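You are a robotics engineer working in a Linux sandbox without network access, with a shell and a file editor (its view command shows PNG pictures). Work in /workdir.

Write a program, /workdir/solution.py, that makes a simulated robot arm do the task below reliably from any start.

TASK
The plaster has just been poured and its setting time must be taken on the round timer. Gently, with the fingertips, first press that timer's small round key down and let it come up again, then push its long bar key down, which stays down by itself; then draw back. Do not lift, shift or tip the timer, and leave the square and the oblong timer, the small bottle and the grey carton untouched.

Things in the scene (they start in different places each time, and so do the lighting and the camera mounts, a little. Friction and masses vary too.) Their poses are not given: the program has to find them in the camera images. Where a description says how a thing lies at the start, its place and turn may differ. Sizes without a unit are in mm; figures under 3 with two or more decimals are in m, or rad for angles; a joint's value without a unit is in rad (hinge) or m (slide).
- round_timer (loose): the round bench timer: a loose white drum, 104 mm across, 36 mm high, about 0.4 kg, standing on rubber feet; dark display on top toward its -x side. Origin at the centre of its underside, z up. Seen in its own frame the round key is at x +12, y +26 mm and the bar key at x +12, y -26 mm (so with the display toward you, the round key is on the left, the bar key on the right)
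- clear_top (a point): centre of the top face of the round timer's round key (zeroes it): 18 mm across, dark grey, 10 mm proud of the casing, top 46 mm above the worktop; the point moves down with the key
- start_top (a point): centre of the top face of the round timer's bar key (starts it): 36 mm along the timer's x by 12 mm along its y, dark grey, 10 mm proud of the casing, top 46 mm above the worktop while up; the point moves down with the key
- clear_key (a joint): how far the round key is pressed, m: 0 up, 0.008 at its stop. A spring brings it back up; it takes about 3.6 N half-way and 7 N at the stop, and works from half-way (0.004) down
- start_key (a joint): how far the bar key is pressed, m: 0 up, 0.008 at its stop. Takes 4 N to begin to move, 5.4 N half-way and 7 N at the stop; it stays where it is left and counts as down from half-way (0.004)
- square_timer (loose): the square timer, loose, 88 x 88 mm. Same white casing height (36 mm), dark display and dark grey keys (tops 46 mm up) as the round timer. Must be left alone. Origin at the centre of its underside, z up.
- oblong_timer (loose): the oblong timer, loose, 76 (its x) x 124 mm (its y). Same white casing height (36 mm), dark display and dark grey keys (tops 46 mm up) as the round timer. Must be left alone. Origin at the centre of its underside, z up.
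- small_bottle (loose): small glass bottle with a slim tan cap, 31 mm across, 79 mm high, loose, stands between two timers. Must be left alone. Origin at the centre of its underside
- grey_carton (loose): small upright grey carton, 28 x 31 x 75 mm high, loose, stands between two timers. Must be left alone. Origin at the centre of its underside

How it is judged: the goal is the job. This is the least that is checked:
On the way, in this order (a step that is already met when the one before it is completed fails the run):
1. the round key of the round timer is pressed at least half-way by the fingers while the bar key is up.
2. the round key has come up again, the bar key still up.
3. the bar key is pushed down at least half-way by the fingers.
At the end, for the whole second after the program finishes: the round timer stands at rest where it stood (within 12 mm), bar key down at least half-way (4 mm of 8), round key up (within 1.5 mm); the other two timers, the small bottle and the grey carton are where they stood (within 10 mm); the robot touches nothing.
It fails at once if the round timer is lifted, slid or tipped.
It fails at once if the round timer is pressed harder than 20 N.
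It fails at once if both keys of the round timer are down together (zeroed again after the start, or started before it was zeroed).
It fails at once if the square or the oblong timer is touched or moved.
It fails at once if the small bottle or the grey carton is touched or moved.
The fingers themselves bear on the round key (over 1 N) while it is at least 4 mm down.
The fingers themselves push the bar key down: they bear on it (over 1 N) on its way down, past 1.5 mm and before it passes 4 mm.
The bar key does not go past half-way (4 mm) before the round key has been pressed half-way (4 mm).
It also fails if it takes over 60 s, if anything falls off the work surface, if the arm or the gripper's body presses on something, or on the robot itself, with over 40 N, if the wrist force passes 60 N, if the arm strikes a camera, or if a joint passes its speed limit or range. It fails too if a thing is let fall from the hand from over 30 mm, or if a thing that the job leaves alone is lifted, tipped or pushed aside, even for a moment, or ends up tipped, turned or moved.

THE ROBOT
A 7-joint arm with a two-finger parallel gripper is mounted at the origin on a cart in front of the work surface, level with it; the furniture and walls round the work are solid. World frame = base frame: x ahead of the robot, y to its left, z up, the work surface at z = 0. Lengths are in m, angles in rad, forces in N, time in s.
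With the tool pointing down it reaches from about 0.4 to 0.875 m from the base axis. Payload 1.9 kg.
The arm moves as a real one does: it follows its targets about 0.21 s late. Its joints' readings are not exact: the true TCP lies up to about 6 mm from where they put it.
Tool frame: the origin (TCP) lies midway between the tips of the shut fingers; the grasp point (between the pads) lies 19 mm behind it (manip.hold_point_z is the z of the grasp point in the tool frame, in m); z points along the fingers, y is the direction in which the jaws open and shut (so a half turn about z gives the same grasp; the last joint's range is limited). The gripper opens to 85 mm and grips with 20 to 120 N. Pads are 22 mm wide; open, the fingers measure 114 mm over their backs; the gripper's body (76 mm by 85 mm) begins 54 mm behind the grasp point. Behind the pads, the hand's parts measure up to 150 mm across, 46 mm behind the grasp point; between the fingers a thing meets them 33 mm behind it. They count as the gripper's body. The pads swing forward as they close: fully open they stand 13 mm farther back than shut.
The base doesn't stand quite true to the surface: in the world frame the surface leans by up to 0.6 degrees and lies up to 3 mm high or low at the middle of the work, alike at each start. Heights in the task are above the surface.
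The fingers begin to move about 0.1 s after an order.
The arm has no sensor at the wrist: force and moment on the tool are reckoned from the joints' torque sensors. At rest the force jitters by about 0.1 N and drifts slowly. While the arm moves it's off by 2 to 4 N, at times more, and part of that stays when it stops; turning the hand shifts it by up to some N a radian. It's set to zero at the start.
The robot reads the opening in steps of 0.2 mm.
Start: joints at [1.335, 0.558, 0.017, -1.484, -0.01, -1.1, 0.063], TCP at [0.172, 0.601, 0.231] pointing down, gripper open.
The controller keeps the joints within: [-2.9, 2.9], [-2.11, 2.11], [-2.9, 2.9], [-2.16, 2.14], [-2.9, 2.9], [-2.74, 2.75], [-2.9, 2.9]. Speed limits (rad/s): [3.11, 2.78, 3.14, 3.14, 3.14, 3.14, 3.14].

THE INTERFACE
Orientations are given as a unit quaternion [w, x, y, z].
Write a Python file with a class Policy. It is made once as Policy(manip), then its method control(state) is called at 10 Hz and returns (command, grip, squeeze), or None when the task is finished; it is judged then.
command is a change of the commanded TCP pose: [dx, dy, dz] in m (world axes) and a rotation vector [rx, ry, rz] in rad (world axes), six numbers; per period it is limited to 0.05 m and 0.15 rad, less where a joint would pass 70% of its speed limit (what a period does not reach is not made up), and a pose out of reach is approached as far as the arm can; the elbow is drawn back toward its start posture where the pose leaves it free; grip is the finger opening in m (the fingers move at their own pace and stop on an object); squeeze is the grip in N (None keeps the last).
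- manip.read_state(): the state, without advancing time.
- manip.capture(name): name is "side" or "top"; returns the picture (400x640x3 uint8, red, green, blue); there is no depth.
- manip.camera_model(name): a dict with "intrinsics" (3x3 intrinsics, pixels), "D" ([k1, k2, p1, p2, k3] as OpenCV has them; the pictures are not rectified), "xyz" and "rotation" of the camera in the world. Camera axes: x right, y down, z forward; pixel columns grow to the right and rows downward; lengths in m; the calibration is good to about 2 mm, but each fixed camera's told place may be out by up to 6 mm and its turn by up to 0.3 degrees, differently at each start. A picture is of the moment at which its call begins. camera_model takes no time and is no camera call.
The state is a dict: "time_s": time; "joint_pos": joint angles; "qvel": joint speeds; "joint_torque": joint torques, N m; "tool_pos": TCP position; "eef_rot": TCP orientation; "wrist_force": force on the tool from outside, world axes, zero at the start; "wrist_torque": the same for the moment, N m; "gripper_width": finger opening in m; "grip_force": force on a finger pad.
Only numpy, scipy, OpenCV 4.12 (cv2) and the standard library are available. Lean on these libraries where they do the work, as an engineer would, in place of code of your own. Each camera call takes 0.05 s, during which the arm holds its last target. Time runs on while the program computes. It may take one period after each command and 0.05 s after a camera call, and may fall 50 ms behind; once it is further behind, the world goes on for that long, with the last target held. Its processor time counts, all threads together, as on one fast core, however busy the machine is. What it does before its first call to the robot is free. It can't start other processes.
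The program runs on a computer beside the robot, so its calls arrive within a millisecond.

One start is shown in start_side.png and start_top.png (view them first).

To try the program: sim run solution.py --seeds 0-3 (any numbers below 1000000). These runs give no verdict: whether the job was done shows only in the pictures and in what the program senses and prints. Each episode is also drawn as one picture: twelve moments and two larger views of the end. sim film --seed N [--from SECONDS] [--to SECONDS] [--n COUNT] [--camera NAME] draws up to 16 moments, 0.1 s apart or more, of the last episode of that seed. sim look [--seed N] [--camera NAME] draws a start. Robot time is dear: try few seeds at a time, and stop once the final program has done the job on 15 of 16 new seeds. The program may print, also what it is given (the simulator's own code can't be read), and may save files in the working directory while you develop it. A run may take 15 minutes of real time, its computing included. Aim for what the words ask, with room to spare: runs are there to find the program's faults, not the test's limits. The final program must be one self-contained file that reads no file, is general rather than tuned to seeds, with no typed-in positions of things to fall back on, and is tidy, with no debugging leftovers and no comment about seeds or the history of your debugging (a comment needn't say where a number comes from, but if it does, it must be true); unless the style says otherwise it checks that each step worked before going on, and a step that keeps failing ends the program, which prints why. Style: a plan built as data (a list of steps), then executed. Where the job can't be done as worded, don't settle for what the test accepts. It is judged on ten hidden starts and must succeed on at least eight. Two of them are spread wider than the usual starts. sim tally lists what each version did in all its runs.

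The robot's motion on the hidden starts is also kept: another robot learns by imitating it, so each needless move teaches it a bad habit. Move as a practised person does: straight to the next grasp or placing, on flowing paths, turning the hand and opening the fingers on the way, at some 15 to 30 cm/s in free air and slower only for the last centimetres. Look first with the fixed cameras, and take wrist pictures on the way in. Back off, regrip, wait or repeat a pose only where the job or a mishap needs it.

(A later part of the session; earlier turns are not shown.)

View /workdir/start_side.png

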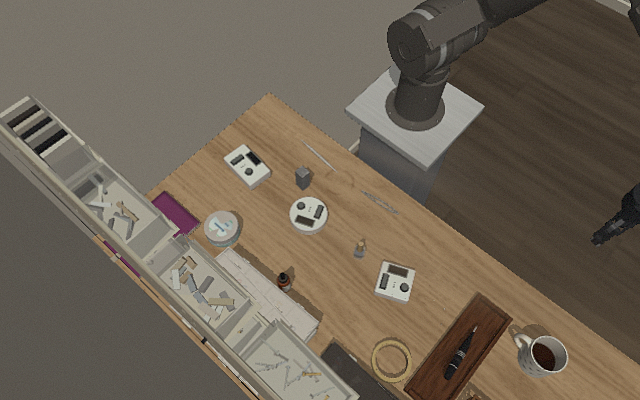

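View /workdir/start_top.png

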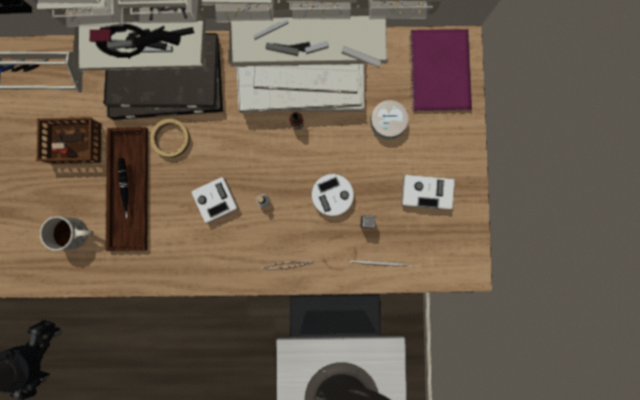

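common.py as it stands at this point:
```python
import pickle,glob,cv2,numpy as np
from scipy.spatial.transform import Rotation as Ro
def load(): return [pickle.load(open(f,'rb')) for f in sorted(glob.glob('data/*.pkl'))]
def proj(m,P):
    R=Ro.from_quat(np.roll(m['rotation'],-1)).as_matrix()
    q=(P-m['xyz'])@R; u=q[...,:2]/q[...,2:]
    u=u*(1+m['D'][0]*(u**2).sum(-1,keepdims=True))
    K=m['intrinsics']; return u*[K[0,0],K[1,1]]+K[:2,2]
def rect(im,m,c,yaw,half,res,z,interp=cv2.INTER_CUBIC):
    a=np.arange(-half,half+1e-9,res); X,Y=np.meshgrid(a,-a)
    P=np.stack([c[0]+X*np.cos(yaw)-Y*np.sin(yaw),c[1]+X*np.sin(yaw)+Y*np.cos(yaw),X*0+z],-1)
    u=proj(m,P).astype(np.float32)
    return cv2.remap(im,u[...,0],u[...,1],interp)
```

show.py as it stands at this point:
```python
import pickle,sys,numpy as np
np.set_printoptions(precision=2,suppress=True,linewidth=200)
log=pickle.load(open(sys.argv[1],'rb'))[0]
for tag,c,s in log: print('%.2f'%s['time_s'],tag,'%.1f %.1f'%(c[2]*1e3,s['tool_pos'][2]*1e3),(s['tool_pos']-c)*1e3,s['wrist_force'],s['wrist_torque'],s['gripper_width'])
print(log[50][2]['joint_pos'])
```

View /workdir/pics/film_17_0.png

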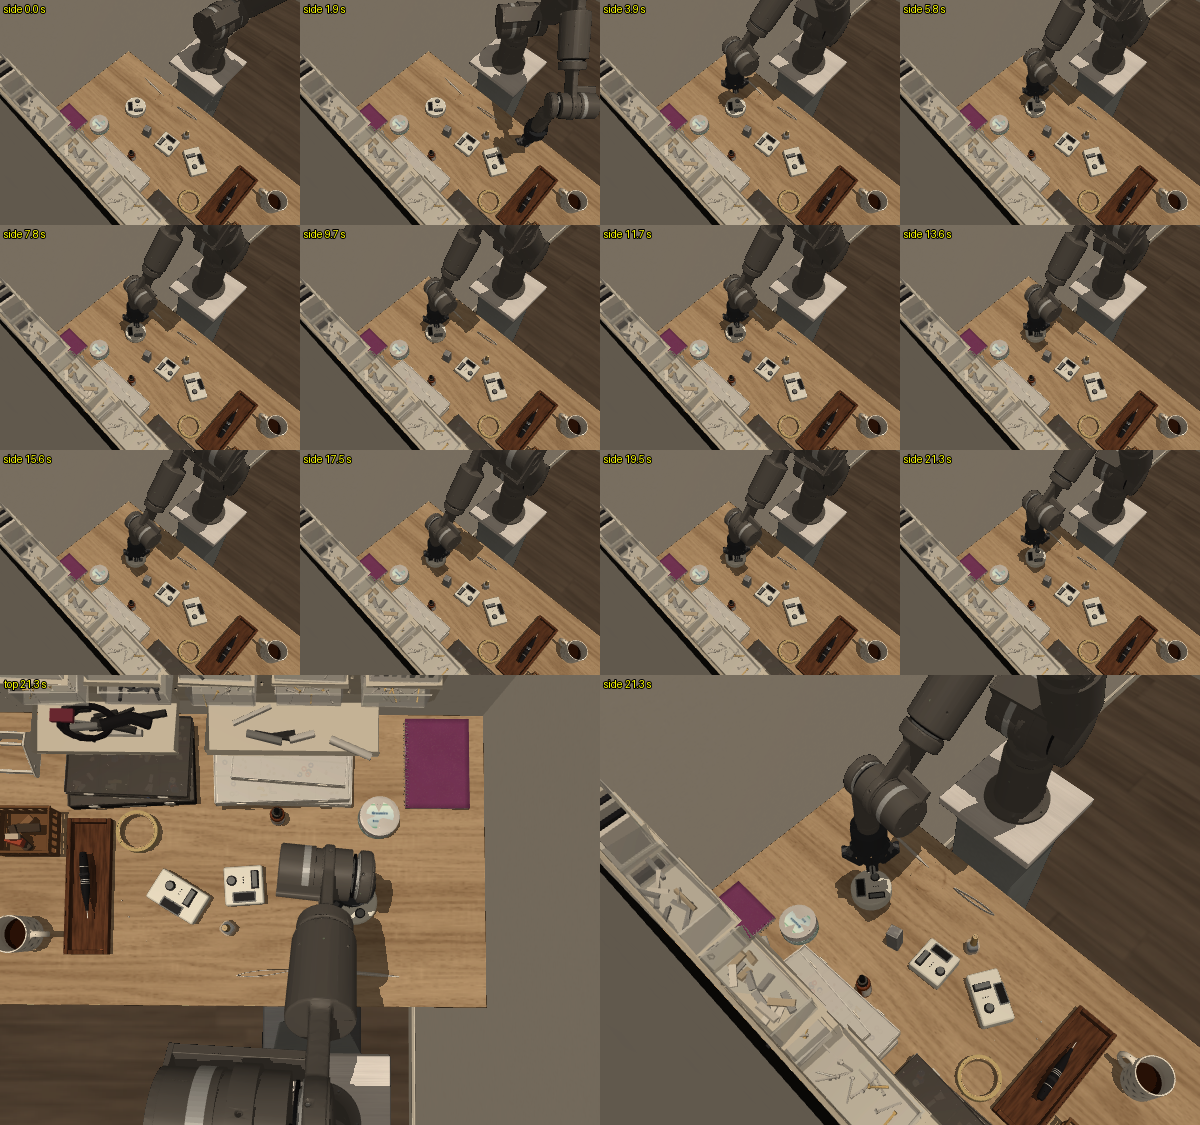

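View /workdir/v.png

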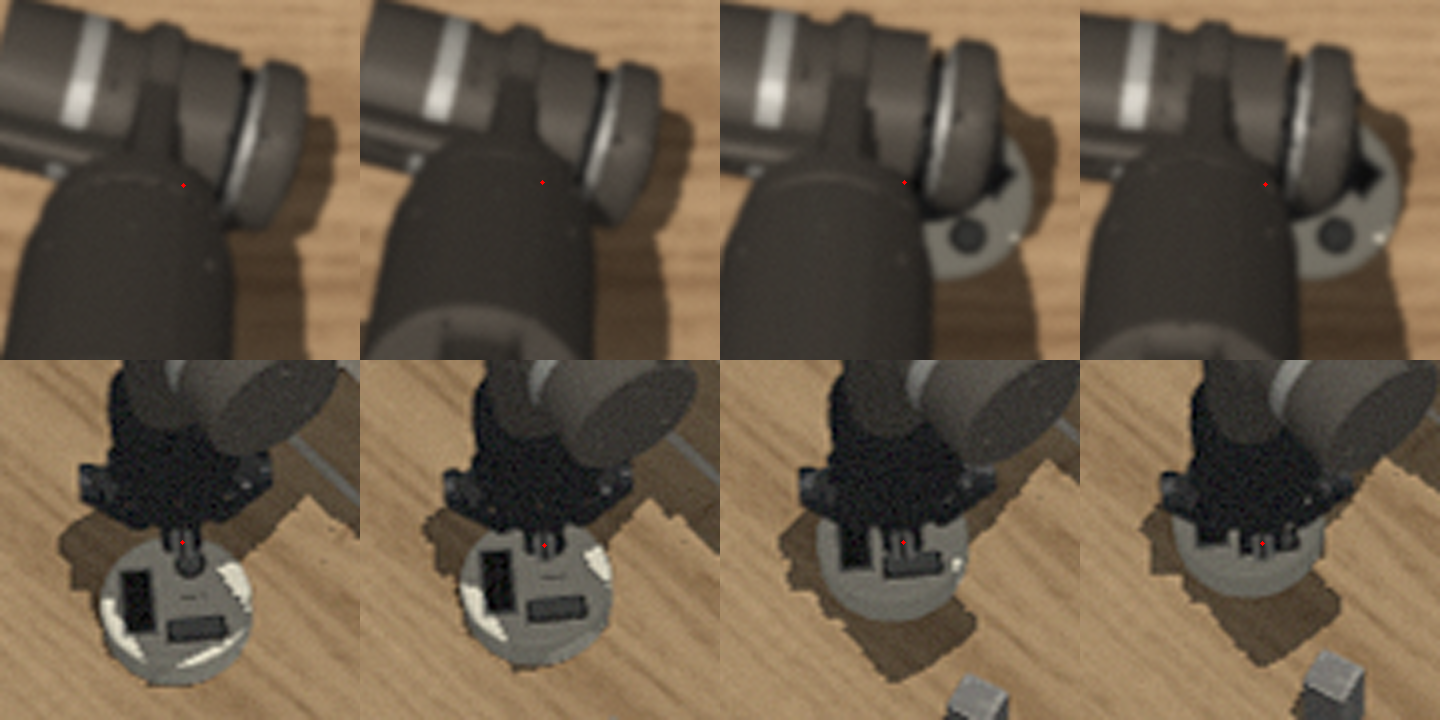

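```bash
cd /workdir; cat > solution.py <<'E'
"""Zero and start the round bench timer with the tips of the shut fingers.

The two fixed cameras give the timer's place and turn. The height of each key is
felt: its known force curve is fitted to the force on the hand while the fingertips
sink, so that a stroke ends well past half-way but short of the key's hard stop.
"""
from dataclasses import dataclass
from typing import Callable

import cv2
import numpy as np
from scipy.interpolate import BPoly
from scipy.optimize import least_squares
from scipy.spatial.transform import Rotation


@dataclass(frozen=True)
class Key:
    name: str
    place: tuple    # centre in the timer's frame
    forces: tuple   # force at the top, half-way and at the stop
    stroke: float   # how far it is to be pressed

    def force(self, depth):
        return np.interp(depth, [0.0, 0.004, 0.008], self.forces, left=0.0)


# The round timer, in its own frame.
TIMER_RADIUS = 0.052
CASING_TOP = 0.036
KEY_TOP = 0.046
DISPLAY_PLACE, DISPLAY_HALF = (-0.025, 0.0), (0.010, 0.024)
ROUND_RADIUS, BAR_HALF, BEZEL = 0.009, (0.018, 0.006), 0.002
ROUND_KEY = Key("round key", (0.012, 0.026), (0.2, 3.6, 7.0), 0.0061)
BAR_KEY = Key("bar key", (0.012, -0.026), (4.0, 5.4, 7.0), 0.0065)

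# Vision.
CAMERAS = ("top", "side")
SEARCH_X, SEARCH_Y = (0.25, 0.88), (-0.55, 0.65)
PATCH_RADIUS = 0.060
MIN_MATCH = 0.82        # correlation with the drawn face; the other timers stay below it
CAMERAS_AGREE = 0.030

# Motion.
PERIOD = 0.1
MAX_SHIFT, MAX_TURN = 0.045, 0.14   # per period
TRAVEL_SPEED, HOP_SPEED, LIFT_SPEED, PRESS_SPEED = 0.28, 0.12, 0.06, 0.011
ACCELERATION = 0.6
BRAKE_TIME = 0.3
INNER_REACH = 0.45      # paths keep this far from the base axis where they can
WRIST_RANGE = 2.5
SQUEEZE = 40.0

# Touch.
FORCE_NOISE = 0.7
FORCE_LIMIT = 10.0      # on a key
BUMP_FORCE = 15.0       # in free air
SEEN_DOUBT, FELT_DOUBT = 0.005, 0.001   # in a key's height before and after the first touch
SEEN_GAP, FELT_GAP = 0.013, 0.005       # above it, where the slow stroke begins
LIFT_GAP = 0.014
TRIES = 3


class StepFailed(Exception):
    """A step did not have its effect."""


class Abort(Exception):
    """It is not safe to go on."""


def rotation(quat):
    return Rotation.from_quat(np.roll(quat, -1))


def turn(yaw):
    c, s = np.cos(yaw), np.sin(yaw)
    return np.array([[c, -s], [s, c]])


def grid(xs, ys):
    return np.stack(np.meshgrid(xs, ys, indexing="ij"), -1)


def clipped(vector, limit):
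    return vector * min(1.0, limit / max(np.linalg.norm(vector), 1e-12))


# ---------------------------------------------------------------- vision

def soft_edge(distance):
    return 0.5 - 0.5 * np.tanh(distance / 0.0015)


def disc(points, radius):
    return soft_edge(np.linalg.norm(points, axis=-1) - radius)


def box(points, half):
    return soft_edge(np.max(np.abs(points) - half, axis=-1))


def draw_face(points, parallax=(0.0, 0.0)):
    """Masks of casing, display and keys at points in the timer's frame."""
    on_round, on_bar = points - ROUND_KEY.place, points - BAR_KEY.place
    keys = np.max([disc(on_round, ROUND_RADIUS + BEZEL),
                   disc(on_round - parallax, ROUND_RADIUS),
                   box(on_bar, np.add(BAR_HALF, BEZEL)),
                   box(on_bar - parallax, BAR_HALF)], axis=0)
    return disc(points, TIMER_RADIUS), box(points - DISPLAY_PLACE, DISPLAY_HALF), keys


class View:
    """One picture, read in the plane of the timers' faces."""

    def __init__(self, manip, name):
        # White casing stands out best from wood in the blue channel.
        self.blue = manip.capture(name)[..., 2].astype(np.float32)
        model = manip.camera_model(name)
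        self.intrinsics = np.asarray(model["intrinsics"], float)
        self.distortion = np.asarray(model["D"], float)
        self.xyz = np.asarray(model["xyz"], float)
        self.axes = rotation(model["rotation"]).as_matrix()

    def plan(self, corner, pitch, shape):
        """Plan view whose pixel (i, j) lies at world xy = corner + pitch * (i, j)."""
        to_ray = self.axes.T @ np.array([[0, pitch, corner[0] - self.xyz[0]],
                                         [pitch, 0, corner[1] - self.xyz[1]],
                                         [0, 0, CASING_TOP - self.xyz[2]]])
        maps = cv2.initUndistortRectifyMap(self.intrinsics, self.distortion, np.linalg.inv(to_ray),
                                           np.eye(3), (shape[1], shape[0]), cv2.CV_32FC1)
        return cv2.remap(self.blue, *maps, cv2.INTER_LINEAR, borderMode=cv2.BORDER_REPLICATE)

    def search(self, pitch=0.003):
        """Rough (x, y, yaw) at which the picture looks most like the round timer."""
        corner, far = np.transpose([SEARCH_X, SEARCH_Y])
        plan = self.plan(corner, pitch, ((far - corner) / pitch).astype(int))
        half = round(PATCH_RADIUS / pitch)
        ticks = pitch * np.arange(-half, half + 1)
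        yaws = np.radians(np.arange(0, 360, 10))
        scores = []
        for yaw in yaws:
            casing, display, keys = draw_face(grid(ticks, ticks) @ turn(yaw))
            template = (0.55 * casing - 0.85 * display - 0.65 * keys).astype(np.float32)
            scores.append(cv2.matchTemplate(plan, template, cv2.TM_CCOEFF_NORMED))
        k, i, j = np.unravel_index(np.argmax(scores), np.shape(scores))
        return np.append(corner + pitch * np.array([i + half, j + half]), yaws[k])

    def fit(self, guess, pitch=0.002):
        """Fit the drawn face near a guess; returns (x, y, yaw) and the correlation."""
        half = round(PATCH_RADIUS / pitch)
        ticks = pitch * np.arange(-half, half + 1)
        points = grid(ticks, ticks)
        inside = np.linalg.norm(points, axis=-1) < PATCH_RADIUS
        seen = self.plan(guess[:2] + ticks[0], pitch, inside.shape)[inside]
        points = points[inside]
        parallax = (guess[:2] - self.xyz[:2]) * (KEY_TOP - CASING_TOP) / (self.xyz[2] - KEY_TOP)

        def misfit(pose):
            axes = turn(pose[2])
            masks = draw_face((points - pose[:2]) @ axes, parallax @ axes)
            layers = np.column_stack([*masks, np.ones(len(points))])
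            shades = np.linalg.lstsq(layers, seen, rcond=None)[0]
            return (layers @ shades - seen) / (seen.std() + 1e-6)

        best = least_squares(misfit, [0.0, 0.0, guess[2]], x_scale=[0.001, 0.001, 0.03],
                             xtol=1e-4, ftol=1e-4, max_nfev=10)
        return best.x + [*guess[:2], 0.0], np.sqrt(max(0.0, 1 - np.mean(best.fun ** 2)))


# ---------------------------------------------------------------- paths and touch

def waypoints(controls, speed, first_speed=0.0, last_speed=PRESS_SPEED):
    """One point per period along a Bezier curve, speeding up and braking smoothly."""
    curve = BPoly(np.array(controls)[:, None, :], [0, 1])(np.linspace(0, 1, 400))
    arc = np.append(0.0, np.cumsum(np.linalg.norm(np.diff(curve, axis=0), axis=1)))
    stations, done, now = [], 0.0, first_speed
    while done < arc[-1]:
        now = min(now + ACCELERATION * PERIOD, speed, last_speed + (arc[-1] - done) / BRAKE_TIME)
        done += now * PERIOD
        stations.append(done)
    return np.column_stack([np.interp(stations, arc, axis) for axis in curve.T])


def felt_top(key, heights, forces, expected, doubt):
    """Height of the key's top, and the present load on it, from a slow stroke so far.

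    The force reading has an unknown offset, which is fitted along with the height.
    """
    tops = expected + np.arange(-0.020, 0.020, 0.0001)
    offsets = np.array(forces) - key.force(tops[:, None] - np.array(heights))
    cost = len(forces) * offsets.var(axis=1) / FORCE_NOISE ** 2 + ((tops - expected) / doubt) ** 2
    weights = np.exp(-0.5 * (cost - cost.min()))
    weights /= weights.sum()
    return weights @ tops, forces[-1] - weights @ offsets.mean(axis=1)


# ---------------------------------------------------------------- the job

@dataclass(frozen=True)
class Step:
    name: str
    action: Callable            # yields one command per period, raises StepFailed
    args: tuple = ()
    recovery: Callable = None   # run, with the same arguments, before trying again


class Policy:
    def __init__(self, manip):
        self.manip = manip
        self.state = manip.read_state()
        self.target = np.array(self.state["tool_pos"])
        self.attitude = rotation(self.state["eef_rot"])
        self.timer = None       # (x, y, yaw)
        self.key_top, self.doubt, self.gap = KEY_TOP, SEEN_DOUBT, SEEN_GAP
        self.commands = self.execute([
            Step("find the round timer", self.find_timer),
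            Step("reach over the round key", self.reach, (ROUND_KEY,)),
            Step("press the round key", self.press, (ROUND_KEY,), self.back_up),
            Step("let the round key come up", self.release),
            Step("cross to the bar key", self.cross, (BAR_KEY,)),
            Step("push the bar key down", self.press, (BAR_KEY,), self.back_up),
            Step("lift off the bar key", self.release),
            Step("draw back", self.draw_back),
        ])

    def control(self, state):
        self.state = state
        return next(self.commands, None)

    def execute(self, plan):
        try:
            for step in plan:
                yield from self.attempt(step)
            print("Done: the round timer is zeroed and started.")
        except Abort as reason:
            print(f"Stopped: could not {step.name}: {reason}.")
            if self.target[2] < KEY_TOP + 0.05:
                for point in waypoints([self.target, self.target + [0, 0, 0.08]], HOP_SPEED, LIFT_SPEED):
                    yield self.command(point)

    def attempt(self, step):
        for tries_left in reversed(range(TRIES)):
            try:
                yield from step.action(*step.args) or ()
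                return
            except StepFailed as reason:
                if not tries_left:
                    raise Abort(reason)
                print(f"Trying again to {step.name}: {reason}.")
                if step.recovery:
                    yield from step.recovery(*step.args)

    # Helpers.

    def command(self, position, attitude=None):
        """The command toward a pose, with the fingers shut."""
        shift, spin = clipped(position - self.target, MAX_SHIFT), np.zeros(3)
        if attitude is not None:
            spin = clipped((attitude * self.attitude.inv()).as_rotvec(), MAX_TURN)
        self.target = self.target + shift
        self.attitude = Rotation.from_rotvec(spin) * self.attitude
        return np.concatenate([shift, spin]), 0.0, SQUEEZE

    def follow(self, points, yaw=0.0):
        """Pass through points in free air, turning the hand by yaw on the way."""
        first = self.attitude
        for i, point in enumerate(points, 1):
            if np.linalg.norm(self.state["wrist_force"]) > BUMP_FORCE:
                raise Abort("the hand met something on the way")
            share = min(1.0, i / (0.8 * len(points)))
            angle = yaw * share ** 2 * (3 - 2 * share)
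            yield self.command(point, Rotation.from_rotvec([0, 0, angle]) * first)

    def above(self, key, gap):
        return np.append(self.timer[:2] + turn(self.timer[2]) @ key.place, self.key_top + gap)

    def check_over(self, key):
        miss = np.linalg.norm((self.state["tool_pos"] - self.above(key, 0.0))[:2])
        if miss > 0.008:
            raise StepFailed(f"the fingertips are {miss * 1000:.0f} mm beside the {key.name}")

    def hand_turn(self, goal):
        """Least turn that lays the pads' width across the bar key, within the wrist's range.

        The fingers' links then stay over the timer, away from its neighbours.
        """
        jaws = self.attitude.apply([0, 1, 0])
        least = (self.timer[2] - np.arctan2(jaws[1], jaws[0]) + np.pi / 2) % np.pi - np.pi / 2
        swing = np.arctan2(goal[1], goal[0]) - np.arctan2(self.target[1], self.target[0])
        wrist = self.state["joint_pos"][6] + swing - least
        return least if abs(wrist) < WRIST_RANGE else least + np.pi * np.sign(wrist)

    # Steps.

    def find_timer(self):
        views = [View(self.manip, name) for name in CAMERAS]
        fits = sorted((view.fit(view.search()) for view in views), key=lambda fit: -fit[1])
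        best, match = fits[0]
        if match < MIN_MATCH:
            raise StepFailed(f"nothing in the pictures looks like it (best match {match:.2f})")
        # The cameras' errors are independent, so their mean is better than either.
        poses = np.array([pose for pose, _ in fits
                          if np.linalg.norm(pose[:2] - best[:2]) < CAMERAS_AGREE
                          and np.cos(pose[2] - best[2]) > 0.98])
        self.timer = np.append(poses[:, :2].mean(axis=0), np.angle(np.exp(1j * poses[:, 2]).sum()))

    def reach(self, key):
        """One sweep, high over the bench and clear of the base, that ends straight down."""
        goal = self.above(key, self.gap)
        height = self.target[2]
        middle = (self.target + goal)[:2] / 2
        middle *= 1 + 3 * max(0.0, INNER_REACH / np.linalg.norm(middle) - 1)
        controls = [self.target, [*middle, height], [*goal[:2], 0.85 * height],
                    [*goal[:2], 0.65 * height], goal]
        yield from self.follow(waypoints(controls, TRAVEL_SPEED), self.hand_turn(goal))
        self.check_over(key)
        if self.state["gripper_width"] > 0.003:
            raise Abort("the fingers did not shut")

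    def press(self, key):
        """Sink slowly until the key, as felt, is down by its stroke."""
        heights, forces = [], []
        floor = self.key_top - 2 * self.doubt - key.stroke
        for _ in range(60):
            height = self.state["tool_pos"][2]
            heights.append(height)
            forces.append(self.state["wrist_force"][2])
            top, load = felt_top(key, heights, forces, self.key_top, self.doubt)
            depth = top - height
            if depth > key.stroke - 0.0005 or height < floor:
                break
            if forces[-1] - np.median(forces[:5]) > FORCE_LIMIT:
                break
            goal = max(self.target[2] - PRESS_SPEED * PERIOD, top - key.stroke)
            yield self.command(np.append(self.target[:2], min(goal, self.target[2])))
        if load > FORCE_LIMIT and sum(np.array(forces) > forces[-1] - load + 2.0) < 3:
            raise Abort("the fingertips met something hard that did not give way")
        if depth < 0.005 or load < key.force(0.004):
            raise StepFailed(f"it was felt to go down {depth * 1000:.1f} mm under {load:.1f} N")
        print(f"Pressed the {key.name} {depth * 1000:.1f} mm with {load:.1f} N; "
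              f"its top was at {top * 1000:.1f} mm.")
        self.key_top, self.doubt, self.gap = top, FELT_DOUBT, FELT_GAP

    def back_up(self, key):
        """Rise to where a stroke begins, no longer trusting the key's height."""
        self.doubt, self.gap = SEEN_DOUBT, SEEN_GAP
        goal = self.above(key, self.gap)
        controls = [self.target, self.target + [0, 0, 0.03], goal + [0, 0, 0.015], goal]
        yield from self.follow(waypoints(controls, LIFT_SPEED, LIFT_SPEED))

    def release(self):
        """Rise straight up until the fingertips are above the key's full height."""
        for _ in range(15):
            goal = min(self.target[2] + LIFT_SPEED * PERIOD, self.key_top + LIFT_GAP)
            yield self.command(np.append(self.target[:2], goal))
            if self.state["tool_pos"][2] > self.key_top:
                return
        raise StepFailed("the fingertips are still on the key")

    def cross(self, key):
        goal = self.above(key, self.gap)
        crest = self.key_top + LIFT_GAP + 0.004
        controls = [self.target, [*self.target[:2], crest], [*goal[:2], crest], [*goal[:2], crest], goal]
        yield from self.follow(waypoints(controls, HOP_SPEED, LIFT_SPEED))
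        self.check_over(key)

    def draw_back(self):
        """Rise above the timer's neighbours, then ease toward the base."""
        radius = np.linalg.norm(self.target[:2])
        back = np.clip(radius - INNER_REACH, 0.0, 0.05)
        goal = np.append(self.target[:2] * (1 - back / radius), 0.17)
        controls = [self.target, [*self.target[:2], 0.12], [*self.target[:2], 0.15], goal]
        yield from self.follow(waypoints(controls, TRAVEL_SPEED, LIFT_SPEED, 0.03))
        for _ in range(10):
            if np.linalg.norm(self.state["tool_pos"] - goal) < 0.005:
                return
            yield self.command(goal)
        raise StepFailed("the hand did not get clear of the timer")
E
cat > mkdev.sh <<'S'
cp solution.py dev.py; cat >> dev.py <<'E'

import pickle, time
_P=Policy
class Policy(_P):
    def __init__(s,m):
        s.log=[]; s.pics=[]; s.tag=''; s.first=(m.capture('side'),m.camera_model('side'))
        super().__init__(m)
    def attempt(s,step):
        s.tag=step.name.replace(' ','_')[:14]; yield from super().attempt(step)
    def control(s,st):
        s.log.append((s.tag,s.target.copy(),st)); r=super().control(st)
        if r is None:
            last=[s.manip.capture('side') for _ in range(3)]
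            pickle.dump((s.log,s.first,last,s.timer),open('/workdir/logs/%d.pkl'%time.time_ns(),'wb'))
        return r
E
S
mkdir -p logs; sh mkdev.sh
cat > t2.py <<'E'
from common import *; import solution as S,time
class M:
    def __init__(s,d): s.d=d
    def capture(s,c): return s.d[c][0]
    def camera_model(s,c): return s.d[c+'_m']
    def read_state(s): return s.d['state']
for d in load():
    p=S.Policy(M(d)); t=time.process_time(); p.find_timer(); t=time.process_time()-t
    g=p.above(S.ROUND_KEY,p.gap); y=p.hand_turn(g); T=[];sp=[]
    try:
        for c in p.reach(S.ROUND_KEY): T.append(p.target); sp.append(np.linalg.norm(c[0][3:]))
    except S.StepFailed: pass
    T=np.array(T); h=np.linalg.norm(T[:,:2]-g[:2],axis=1)
    print(p.timer.round(4),round(t,2),len(T),'yaw %.2f maxturn %.3f minr %.3f  z@20mm %.3f'%(y,max(sp),np.hypot(*T[:,:2].T).min(),np.interp(.02,h[::-1],T[::-1,2])))
E
python3 t2.py
```

```text
[ 0.4985 -0.0704  2.4451] 0.2 37 yaw -0.42 maxturn 0.021 minr 0.437  z@20mm 0.131
[ 5.0550e-01  1.0000e-03 -1.5128e+00] 0.18 36 yaw -1.23 maxturn 0.064 minr 0.453  z@20mm 0.136
[ 0.4923  0.3461 -3.0374] 0.2 26 yaw 0.38 maxturn 0.028 minr 0.561  z@20mm 0.147
[ 0.4655  0.1148 -2.6803] 0.15 32 yaw 0.74 maxturn 0.043 minr 0.448  z@20mm 0.139
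[0.5044 0.3103 0.274 ] 0.19 26 yaw 0.55 maxturn 0.040 minr 0.580  z@20mm 0.148
[ 0.4662 -0.2045 -2.2359] 0.15 43 yaw -1.96 maxturn 0.085 minr 0.457  z@20mm 0.126
[ 0.5295 -0.2107 -1.3072] 0.16 42 yaw -1.03 maxturn 0.046 minr 0.459  z@20mm 0.129
[ 0.5485 -0.1156  0.5385] 0.15 38 yaw 0.82 maxturn 0.040 minr 0.448  z@20mm 0.132
[0.4727 0.299  1.1759] 0.15 25 yaw 1.45 maxturn 0.109 minr 0.547  z@20mm 0.149
[ 0.5189 -0.1996 -3.1293] 0.14 42 yaw 0.29 maxturn 0.013 minr 0.460  z@20mm 0.128
[ 0.4678 -0.2384 -0.0075] 0.17 42 yaw 0.27 maxturn 0.012 minr 0.455  z@20mm 0.127
[0.4111 0.3757 1.7322] 0.16 22 yaw -1.13 maxturn 0.096 minr 0.542  z@20mm 0.155
[ 0.4995 -0.1248  0.5895] 0.19 38 yaw 0.87 maxturn 0.043 minr 0.444  z@20mm 0.131
[ 0.4555 -0.167   2.5157] 0.21 41 yaw -0.35 maxturn 0.016 minr 0.432  z@20mm 0.126
[ 0.4549  0.1487 -1.3544] 0.18 30 yaw -1.08 maxturn 0.067 minr 0.480  z@20mm 0.140
[ 0.6089  0.2912 -0.2718] 0.18 30 yaw 0.01 maxturn 0.000 minr 0.600  z@20mm 0.142
```

```bash
cd /workdir; sim run dev.py --seeds 0-2; python3 show.py $(ls logs/*|head -1) | tail -n +28
```

```text
seed 0: ran (14.37 s, 0.17 s of it while the program computed)
  peaks (forces smoothed over 0.04 s; joint_speed as a share of its limit): {'wrist_N': 8.87, 'joint_speed': 0.2}
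  printed:
    Pressed the round key 5.6 mm with 4.8 N; its top was at 43.9 mm.
    Pressed the bar key 6.1 mm with 6.0 N; its top was at 44.6 mm.
    Done: the round timer is zeroed and started.
seed 1: ran (16.48 s, 0.18 s of it while the program computed)
  peaks (forces smoothed over 0.04 s; joint_speed as a share of its limit): {'wrist_N': 7.13, 'joint_speed': 0.2}
  printed:
    Pressed the round key 5.7 mm with 4.8 N; its top was at 46.0 mm.
    Pressed the bar key 5.9 mm with 6.3 N; its top was at 44.8 mm.
    Done: the round timer is zeroed and started.
seed 2: ran (19.28 s, 0.18 s of it while the program computed)
  peaks (forces smoothed over 0.04 s; joint_speed as a share of its limit): {'wrist_N': 21.86, 'joint_speed': 0.23}
  printed:
    Pressed the round key 5.6 mm with 5.0 N; its top was at 44.2 mm.
    Trying again to push the bar key down: it was felt to go down 4.9 mm under 5.7 N.
    Trying again to push the bar key down: it was felt to go down 3.7 mm under 13.0 N.
    Stopped: could not push the bar key down: the hand met something on the way.
seed 0 drawn, picture: /workdir/pics/film_20_0.png
seed 1 drawn, picture: /workdir/pics/film_20_1.png
seed 2 drawn, picture: /workdir/pics/film_20_2.png
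3 run
3.02 reach_over_the 158.1 178.7 [-16.45  51.69  20.62] [ 2.58 -0.35 -0.98] [-0.06 -0.48 -0.1 ] 0.0
3.12 reach_over_the 143.9 169.8 [-16.51  48.41  25.87] [ 2.87 -0.09 -0.76] [-0.05 -0.5  -0.11] 0.0
3.22 reach_over_the 124.1 159.3 [-14.7   40.66  35.16] [ 2.63 -0.94  0.83] [-0.06 -0.44 -0.1 ] 0.0
3.32 reach_over_the 102.7 144.6 [-11.64  27.79  41.9 ] [ 2.29 -0.97  0.37] [-0.05 -0.35 -0.08] 0.0
3.42 reach_over_the 87.2 127.0 [-7.53 13.8  39.81] [ 1.89 -1.26 -0.49] [-0.16 -0.35 -0.07] 0.0
3.52 reach_over_the 76.7 110.3 [-2.82  3.97 33.58] [ 1.96 -0.31 -0.26] [ 0.01 -0.31 -0.08] 0.0
3.62 reach_over_the 69.7 96.5 [ 0.46 -1.24 26.76] [ 2.58 -2.3  -1.37] [-0.37 -0.45 -0.07] 0.0
3.72 reach_over_the 65.0 84.5 [ 0.49 -1.83 19.41] [ 2.8  -1.3  -1.02] [-0.23 -0.51 -0.09] 0.0
3.82 reach_over_the 61.9 75.2 [ 0.44 -0.84 13.24] [ 3.39 -1.89 -0.12] [-0.31 -0.55 -0.07] 0.0
3.92 reach_over_the 59.8 68.8 [ 0.36 -0.24  8.97] [ 2.57 -1.03 -0.13] [-0.16 -0.43 -0.07] 0.0
4.02 reach_over_the 59.0 64.7 [0.32 0.04 5.73] [ 1.97 -0.19  0.4 ] [-0.01 -0.33 -0.08] 0.0
4.12 press_the_roun 57.9 62.2 [0.3  0.18 4.32] [ 2.5  -0.5   0.28] [-0.05 -0.41 -0.09] 0.0
4.22 press_the_roun 56.8 60.6 [0.34 0.24 3.75] [ 2.86 -0.04  0.31] [ 0.01 -0.47 -0.11] 0.0
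4.32 press_the_roun 55.7 59.2 [0.33 0.26 3.46] [ 2.96 -0.31 -0.2 ] [-0.07 -0.51 -0.1 ] 0.0
4.42 press_the_roun 54.6 57.8 [0.28 0.29 3.25] [ 2.46 -0.49 -0.76] [-0.11 -0.44 -0.08] 0.0
4.52 press_the_roun 53.5 56.6 [0.23 0.31 3.1 ] [ 2.7  -0.93 -0.03] [-0.15 -0.46 -0.08] 0.0
4.62 press_the_roun 52.4 55.4 [0.19 0.32 3.01] [ 2.33 -0.9   0.04] [-0.14 -0.4  -0.08] 0.0
4.72 press_the_roun 51.3 54.3 [0.17 0.34 2.96] [ 2.45 -0.82  0.28] [-0.12 -0.41 -0.08] 0.0
4.82 press_the_roun 50.2 53.1 [0.16 0.35 2.94] [ 2.38 -0.98 -0.08] [-0.16 -0.41 -0.07] 0.0
4.92 press_the_roun 49.1 52.0 [0.16 0.36 2.92] [ 2.51 -0.89 -0.16] [-0.16 -0.43 -0.07] 0.0
5.02 press_the_roun 48.0 50.9 [0.15 0.37 2.92] [ 2.04 -0.91 -0.51] [-0.16 -0.36 -0.05] 0.0
5.12 press_the_roun 46.9 49.8 [0.16 0.37 2.91] [ 2.1  -1.17 -0.19] [-0.2  -0.37 -0.05] 0.0
5.22 press_the_roun 45.8 48.7 [0.15 0.37 2.91] [ 1.88 -1.58  0.44] [-0.24 -0.31 -0.04] 0.0
5.32 press_the_roun 44.7 47.6 [0.15 0.37 2.91] [ 2.3  -1.34 -0.14] [-0.22 -0.4  -0.06] 0.0
5.42 press_the_roun 43.6 46.5 [0.15 0.37 2.91] [ 2.09 -1.25  0.19] [-0.21 -0.35 -0.06] 0.0
5.52 press_the_roun 42.5 45.4 [0.15 0.36 2.91] [ 2.33 -1.66  0.06] [-0.27 -0.4  -0.05] 0.0
5.62 press_the_roun 41.4 44.3 [0.15 0.35 2.92] [ 1.99 -1.33  0.66] [-0.22 -0.34 -0.04] 0.0
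5.72 press_the_roun 40.3 43.2 [0.15 0.34 2.95] [ 2.46 -1.54  1.25] [-0.26 -0.41 -0.06] 0.0
5.82 press_the_roun 39.2 42.2 [0.15 0.34 2.98] [ 2.01 -0.81  2.16] [-0.13 -0.32 -0.07] 0.0
5.92 press_the_roun 38.4 41.1 [0.14 0.33 2.69] [ 2.33 -1.12  3.04] [-0.18 -0.37 -0.07] 0.0
6.02 press_the_roun 38.4 40.2 [0.14 0.33 1.74] [ 2.23 -0.59  3.72] [-0.1  -0.36 -0.09] 0.0
6.12 press_the_roun 38.4 39.6 [0.14 0.33 1.18] [ 2.2  -0.45  3.78] [-0.09 -0.37 -0.1 ] 0.0
6.22 press_the_roun 38.3 39.4 [0.14 0.34 1.09] [ 2.27 -0.87  4.07] [-0.16 -0.37 -0.09] 0.0
6.32 press_the_roun 38.2 39.2 [0.14 0.34 1.04] [ 2.15 -1.08  4.1 ] [-0.21 -0.34 -0.1 ] 0.0
6.42 press_the_roun 38.1 39.1 [0.15 0.36 0.98] [ 2.08 -1.6   4.29] [-0.31 -0.32 -0.09] 0.0
6.52 press_the_roun 38.1 39.0 [0.15 0.38 0.91] [ 2.03 -2.12  4.47] [-0.4  -0.32 -0.09] 0.0
6.62 press_the_roun 38.1 38.9 [0.15 0.39 0.83] [ 1.95 -2.63  4.57] [-0.51 -0.31 -0.08] 0.0
6.72 press_the_roun 38.0 38.8 [0.14 0.41 0.79] [ 1.84 -3.21  4.57] [-0.62 -0.29 -0.09] 0.0
6.82 press_the_roun 38.0 38.8 [0.15 0.43 0.76] [ 1.71 -3.92  4.52] [-0.77 -0.25 -0.08] 0.0
6.92 press_the_roun 38.0 38.7 [0.14 0.44 0.73] [ 1.69 -4.24  4.61] [-0.81 -0.26 -0.08] 0.0
7.02 press_the_roun 38.0 38.7 [0.14 0.45 0.7 ] [ 1.63 -4.53  4.52] [-0.89 -0.25 -0.08] 0.0
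7.12 press_the_roun 38.0 38.6 [0.14 0.45 0.68] [ 1.61 -4.71  4.58] [-0.92 -0.24 -0.08] 0.0
7.22 press_the_roun 37.9 38.6 [0.14 0.46 0.66] [ 1.67 -4.94  4.68] [-0.97 -0.27 -0.09] 0.0
7.32 press_the_roun 37.9 38.5 [0.14 0.47 0.63] [ 1.78 -5.35  4.67] [-1.04 -0.27 -0.08] 0.0
7.42 press_the_roun 37.9 38.5 [0.14 0.42 0.61] [ 1.89 -4.02  4.58] [-0.78 -0.31 -0.08] 0.0
7.52 press_the_roun 37.9 38.5 [0.13 0.45 0.59] [ 2.26 -4.83  4.58] [-0.94 -0.37 -0.08] 0.0
7.62 press_the_roun 37.9 38.4 [0.13 0.45 0.59] [ 2.49 -4.61  4.58] [-0.9  -0.42 -0.09] 0.0
7.72 press_the_roun 37.8 38.4 [0.12 0.45 0.57] [ 2.82 -4.58  4.56] [-0.91 -0.46 -0.1 ] 0.0
7.82 press_the_roun 37.8 38.4 [0.12 0.45 0.57] [ 3.01 -4.59  4.55] [-0.93 -0.52 -0.1 ] 0.0
7.92 press_the_roun 37.8 38.3 [0.14 0.44 0.53] [ 2.46 -4.11  4.62] [-0.83 -0.41 -0.11] 0.0
8.02 press_the_roun 37.8 38.3 [0.13 0.45 0.5 ] [ 2.63 -4.4   4.76] [-0.86 -0.43 -0.11] 0.0
8.12 press_the_roun 37.8 38.2 [0.13 0.44 0.47] [ 2.69 -4.23  4.83] [-0.84 -0.45 -0.11] 0.0
8.22 let_the_round_ 43.8 38.2 [ 0.14  0.42 -5.54] [ 2.74 -3.62  4.87] [-0.71 -0.46 -0.11] 0.0
8.32 let_the_round_ 49.8 38.3 [  0.1    0.35 -11.43] [ 4.12 -1.16  4.46] [-0.24 -0.71 -0.11] 0.0
8.42 let_the_round_ 55.8 41.0 [ -1.1    0.66 -14.81] [ 5.52 -1.9   1.95] [-0.38 -1.02 -0.08] -0.0
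8.52 let_the_round_ 57.9 46.5 [ -3.13   1.62 -11.34] [ 3.37 -1.37 -1.16] [-0.28 -0.64 -0.12] 0.0
8.62 cross_to_the_b 60.4 52.1 [-11.14  -7.02  -8.31] [ 2.77 -1.9  -1.6 ] [-0.34 -0.57 -0.09] 0.0
8.72 cross_to_the_b 61.0 56.5 [-15.51 -13.67  -4.45] [ 2.18 -2.02 -0.78] [-0.34 -0.44 -0.06] 0.0
8.82 cross_to_the_b 60.8 59.9 [-15.19 -16.23  -0.89] [ 1.86 -0.94 -1.07] [-0.18 -0.35 -0.06] 0.0
8.92 cross_to_the_b 59.7 62.9 [-12.24 -14.63   3.19] [ 2.27 -1.66  0.08] [-0.3  -0.39 -0.04] 0.0
9.02 cross_to_the_b 57.2 62.9 [ -8.86 -11.14   5.7 ] [ 1.14 -2.28 -0.24] [-0.43 -0.17  0.03] 0.0
9.12 cross_to_the_b 53.7 60.7 [-5.51 -7.36  7.03] [ 1.58 -2.24 -0.26] [-0.41 -0.26  0.01] 0.0
9.22 cross_to_the_b 51.0 57.8 [-3.42 -5.26  6.82] [ 2.06 -1.82  0.32] [-0.29 -0.32 -0.02] 0.0
9.32 cross_to_the_b 49.2 54.9 [-3.25 -3.96  5.74] [ 2.47 -1.6   1.08] [-0.2  -0.39 -0.05] 0.0
9.42 cross_to_the_b 48.9 52.3 [-2.09 -1.55  3.46] [ 2.54 -1.77 -0.32] [-0.32 -0.43 -0.05] 0.0
9.52 push_the_bar_k 47.8 50.8 [-0.88  0.11  3.08] [ 2.71 -1.96 -0.71] [-0.37 -0.48 -0.06] 0.0
9.62 push_the_bar_k 46.7 50.0 [0.2  1.18 3.31] [ 2.39 -2.19 -0.2 ] [-0.38 -0.41 -0.04] 0.0
9.72 push_the_bar_k 45.6 49.1 [1.13 2.14 3.52] [ 2.11 -2.78 -0.36] [-0.47 -0.37 -0.03] 0.0
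9.82 push_the_bar_k 44.5 48.1 [1.86 2.38 3.61] [ 2.49 -2.56  0.19] [-0.43 -0.41 -0.03] 0.0
9.92 push_the_bar_k 43.4 47.1 [2.46 1.67 3.71] [ 2.44 -2.45  1.05] [-0.38 -0.38 -0.04] 0.0
10.02 push_the_bar_k 42.3 46.1 [3.02 0.98 3.83] [ 1.74 -2.67  0.63] [-0.43 -0.28 -0.01] 0.0
10.12 push_the_bar_k 41.2 45.1 [3.6  0.57 3.98] [ 2.34 -1.64  0.89] [-0.23 -0.36 -0.05] 0.0
10.22 push_the_bar_k 40.1 44.1 [3.8  0.4  4.01] [ 4.89 -0.61  4.72] [-0.05 -0.89 -0.05] 0.0
10.32 push_the_bar_k 39.0 42.9 [3.48 0.38 3.92] [ 7.65 -1.55  5.35] [-0.22 -1.35 -0.05] -0.0
10.42 push_the_bar_k 38.1 41.6 [2.5  0.21 3.49] [ 8.06 -1.35  5.81] [-0.2  -1.46 -0.07] -0.0
10.52 push_the_bar_k 38.1 40.4 [2.   0.13 2.31] [ 8.62 -0.53  5.72] [-0.07 -1.57 -0.08] -0.0
10.62 push_the_bar_k 38.1 39.8 [2.01 0.13 1.68] [ 8.49 -0.75  6.29] [-0.1  -1.55 -0.07] -0.0
10.72 push_the_bar_k 38.1 39.5 [2.01 0.13 1.43] [ 8.56 -0.85  6.58] [-0.11 -1.55 -0.08] -0.0
10.82 push_the_bar_k 38.1 39.4 [2.01 0.13 1.26] [ 8.55 -0.8   6.68] [-0.11 -1.54 -0.08] -0.0
10.92 push_the_bar_k 38.1 39.2 [2.   0.13 1.12] [ 8.71 -0.63  6.66] [-0.08 -1.58 -0.07] -0.0
11.02 push_the_bar_k 38.1 39.1 [1.99 0.13 0.97] [ 8.91 -0.66  6.52] [-0.08 -1.62 -0.09] -0.0
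11.12 push_the_bar_k 38.1 38.9 [1.99 0.13 0.84] [ 8.85 -0.76  6.45] [-0.11 -1.62 -0.07] -0.0
11.22 push_the_bar_k 38.1 38.8 [1.99 0.13 0.71] [ 8.91 -0.69  6.27] [-0.11 -1.64 -0.06] -0.0
11.32 push_the_bar_k 38.1 38.7 [1.98 0.13 0.58] [ 8.97 -0.8   6.32] [-0.11 -1.66 -0.06] -0.0
11.42 push_the_bar_k 38.1 38.5 [1.98 0.13 0.46] [ 9.06 -0.74  6.36] [-0.1  -1.67 -0.05] -0.0
11.52 lift_off_the_b 44.1 38.5 [ 1.94  0.11 -5.63] [ 8.95 -0.23  6.33] [-0.02 -1.64 -0.05] -0.0
11.62 lift_off_the_b 50.1 38.7 [  1.48  -0.06 -11.43] [ 2.67 -1.27 -0.12] [-0.16 -0.44 -0.08] -0.0
11.72 lift_off_the_b 56.1 41.9 [ -0.8    0.28 -14.23] [ 3.71 -1.17 -1.12] [-0.21 -0.67 -0.12] 0.0
11.82 lift_off_the_b 58.6 48.1 [ -1.29   0.57 -10.5 ] [ 3.36 -0.94 -1.52] [-0.21 -0.62 -0.12] 0.0
11.92 draw_back 70.6 54.2 [ -1.75   0.82 -16.48] [ 4.54 -0.84 -1.63] [-0.19 -0.8  -0.16] 0.0
12.02 draw_back 88.6 60.9 [ -3.84   0.96 -27.74] [ 3.46 -2.26 -2.75] [-0.47 -0.63 -0.07] 0.0
12.12 draw_back 112.6 73.0 [ -3.68  -0.18 -39.56] [ 3.27 -0.97 -1.68] [-0.18 -0.6  -0.11] 0.0
12.22 draw_back 139.1 91.3 [  4.59  -0.99 -47.86] [ 2.82 -0.98 -1.93] [-0.21 -0.5  -0.08] 0.0
12.32 draw_back 154.6 113.2 [ 13.76  -1.53 -41.35] [ 3.33  0.03 -1.1 ] [-0.04 -0.56 -0.12] 0.0
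12.42 draw_back 162.3 135.4 [ 20.66  -1.83 -26.85] [ 1.68 -1.1  -1.64] [-0.29 -0.37 -0.06] 0.0
12.52 draw_back 166.5 152.8 [ 23.48  -1.71 -13.71] [ 4.51 -0.77 -0.62] [-0.2  -0.76 -0.14] 0.0
12.62 draw_back 168.9 161.9 [18.6  -1.33 -7.01] [ 3.34 -0.83 -0.4 ] [-0.18 -0.61 -0.12] 0.0
12.72 draw_back 170.0 166.3 [11.99 -0.87 -3.7 ] [ 3.5  -0.72 -0.87] [-0.14 -0.65 -0.14] 0.0
12.82 draw_back 170.0 168.6 [ 5.91 -0.25 -1.41] [ 4.18 -0.21 -0.7 ] [-0.06 -0.77 -0.19] 0.0
12.92 draw_back 170.0 169.7 [ 2.75  0.13 -0.33] [ 3.81 -1.42 -0.44] [-0.25 -0.68 -0.12] 0.0
[ 0.02  0.66 -0.18 -1.98  0.22 -0.52 -1.18]
```

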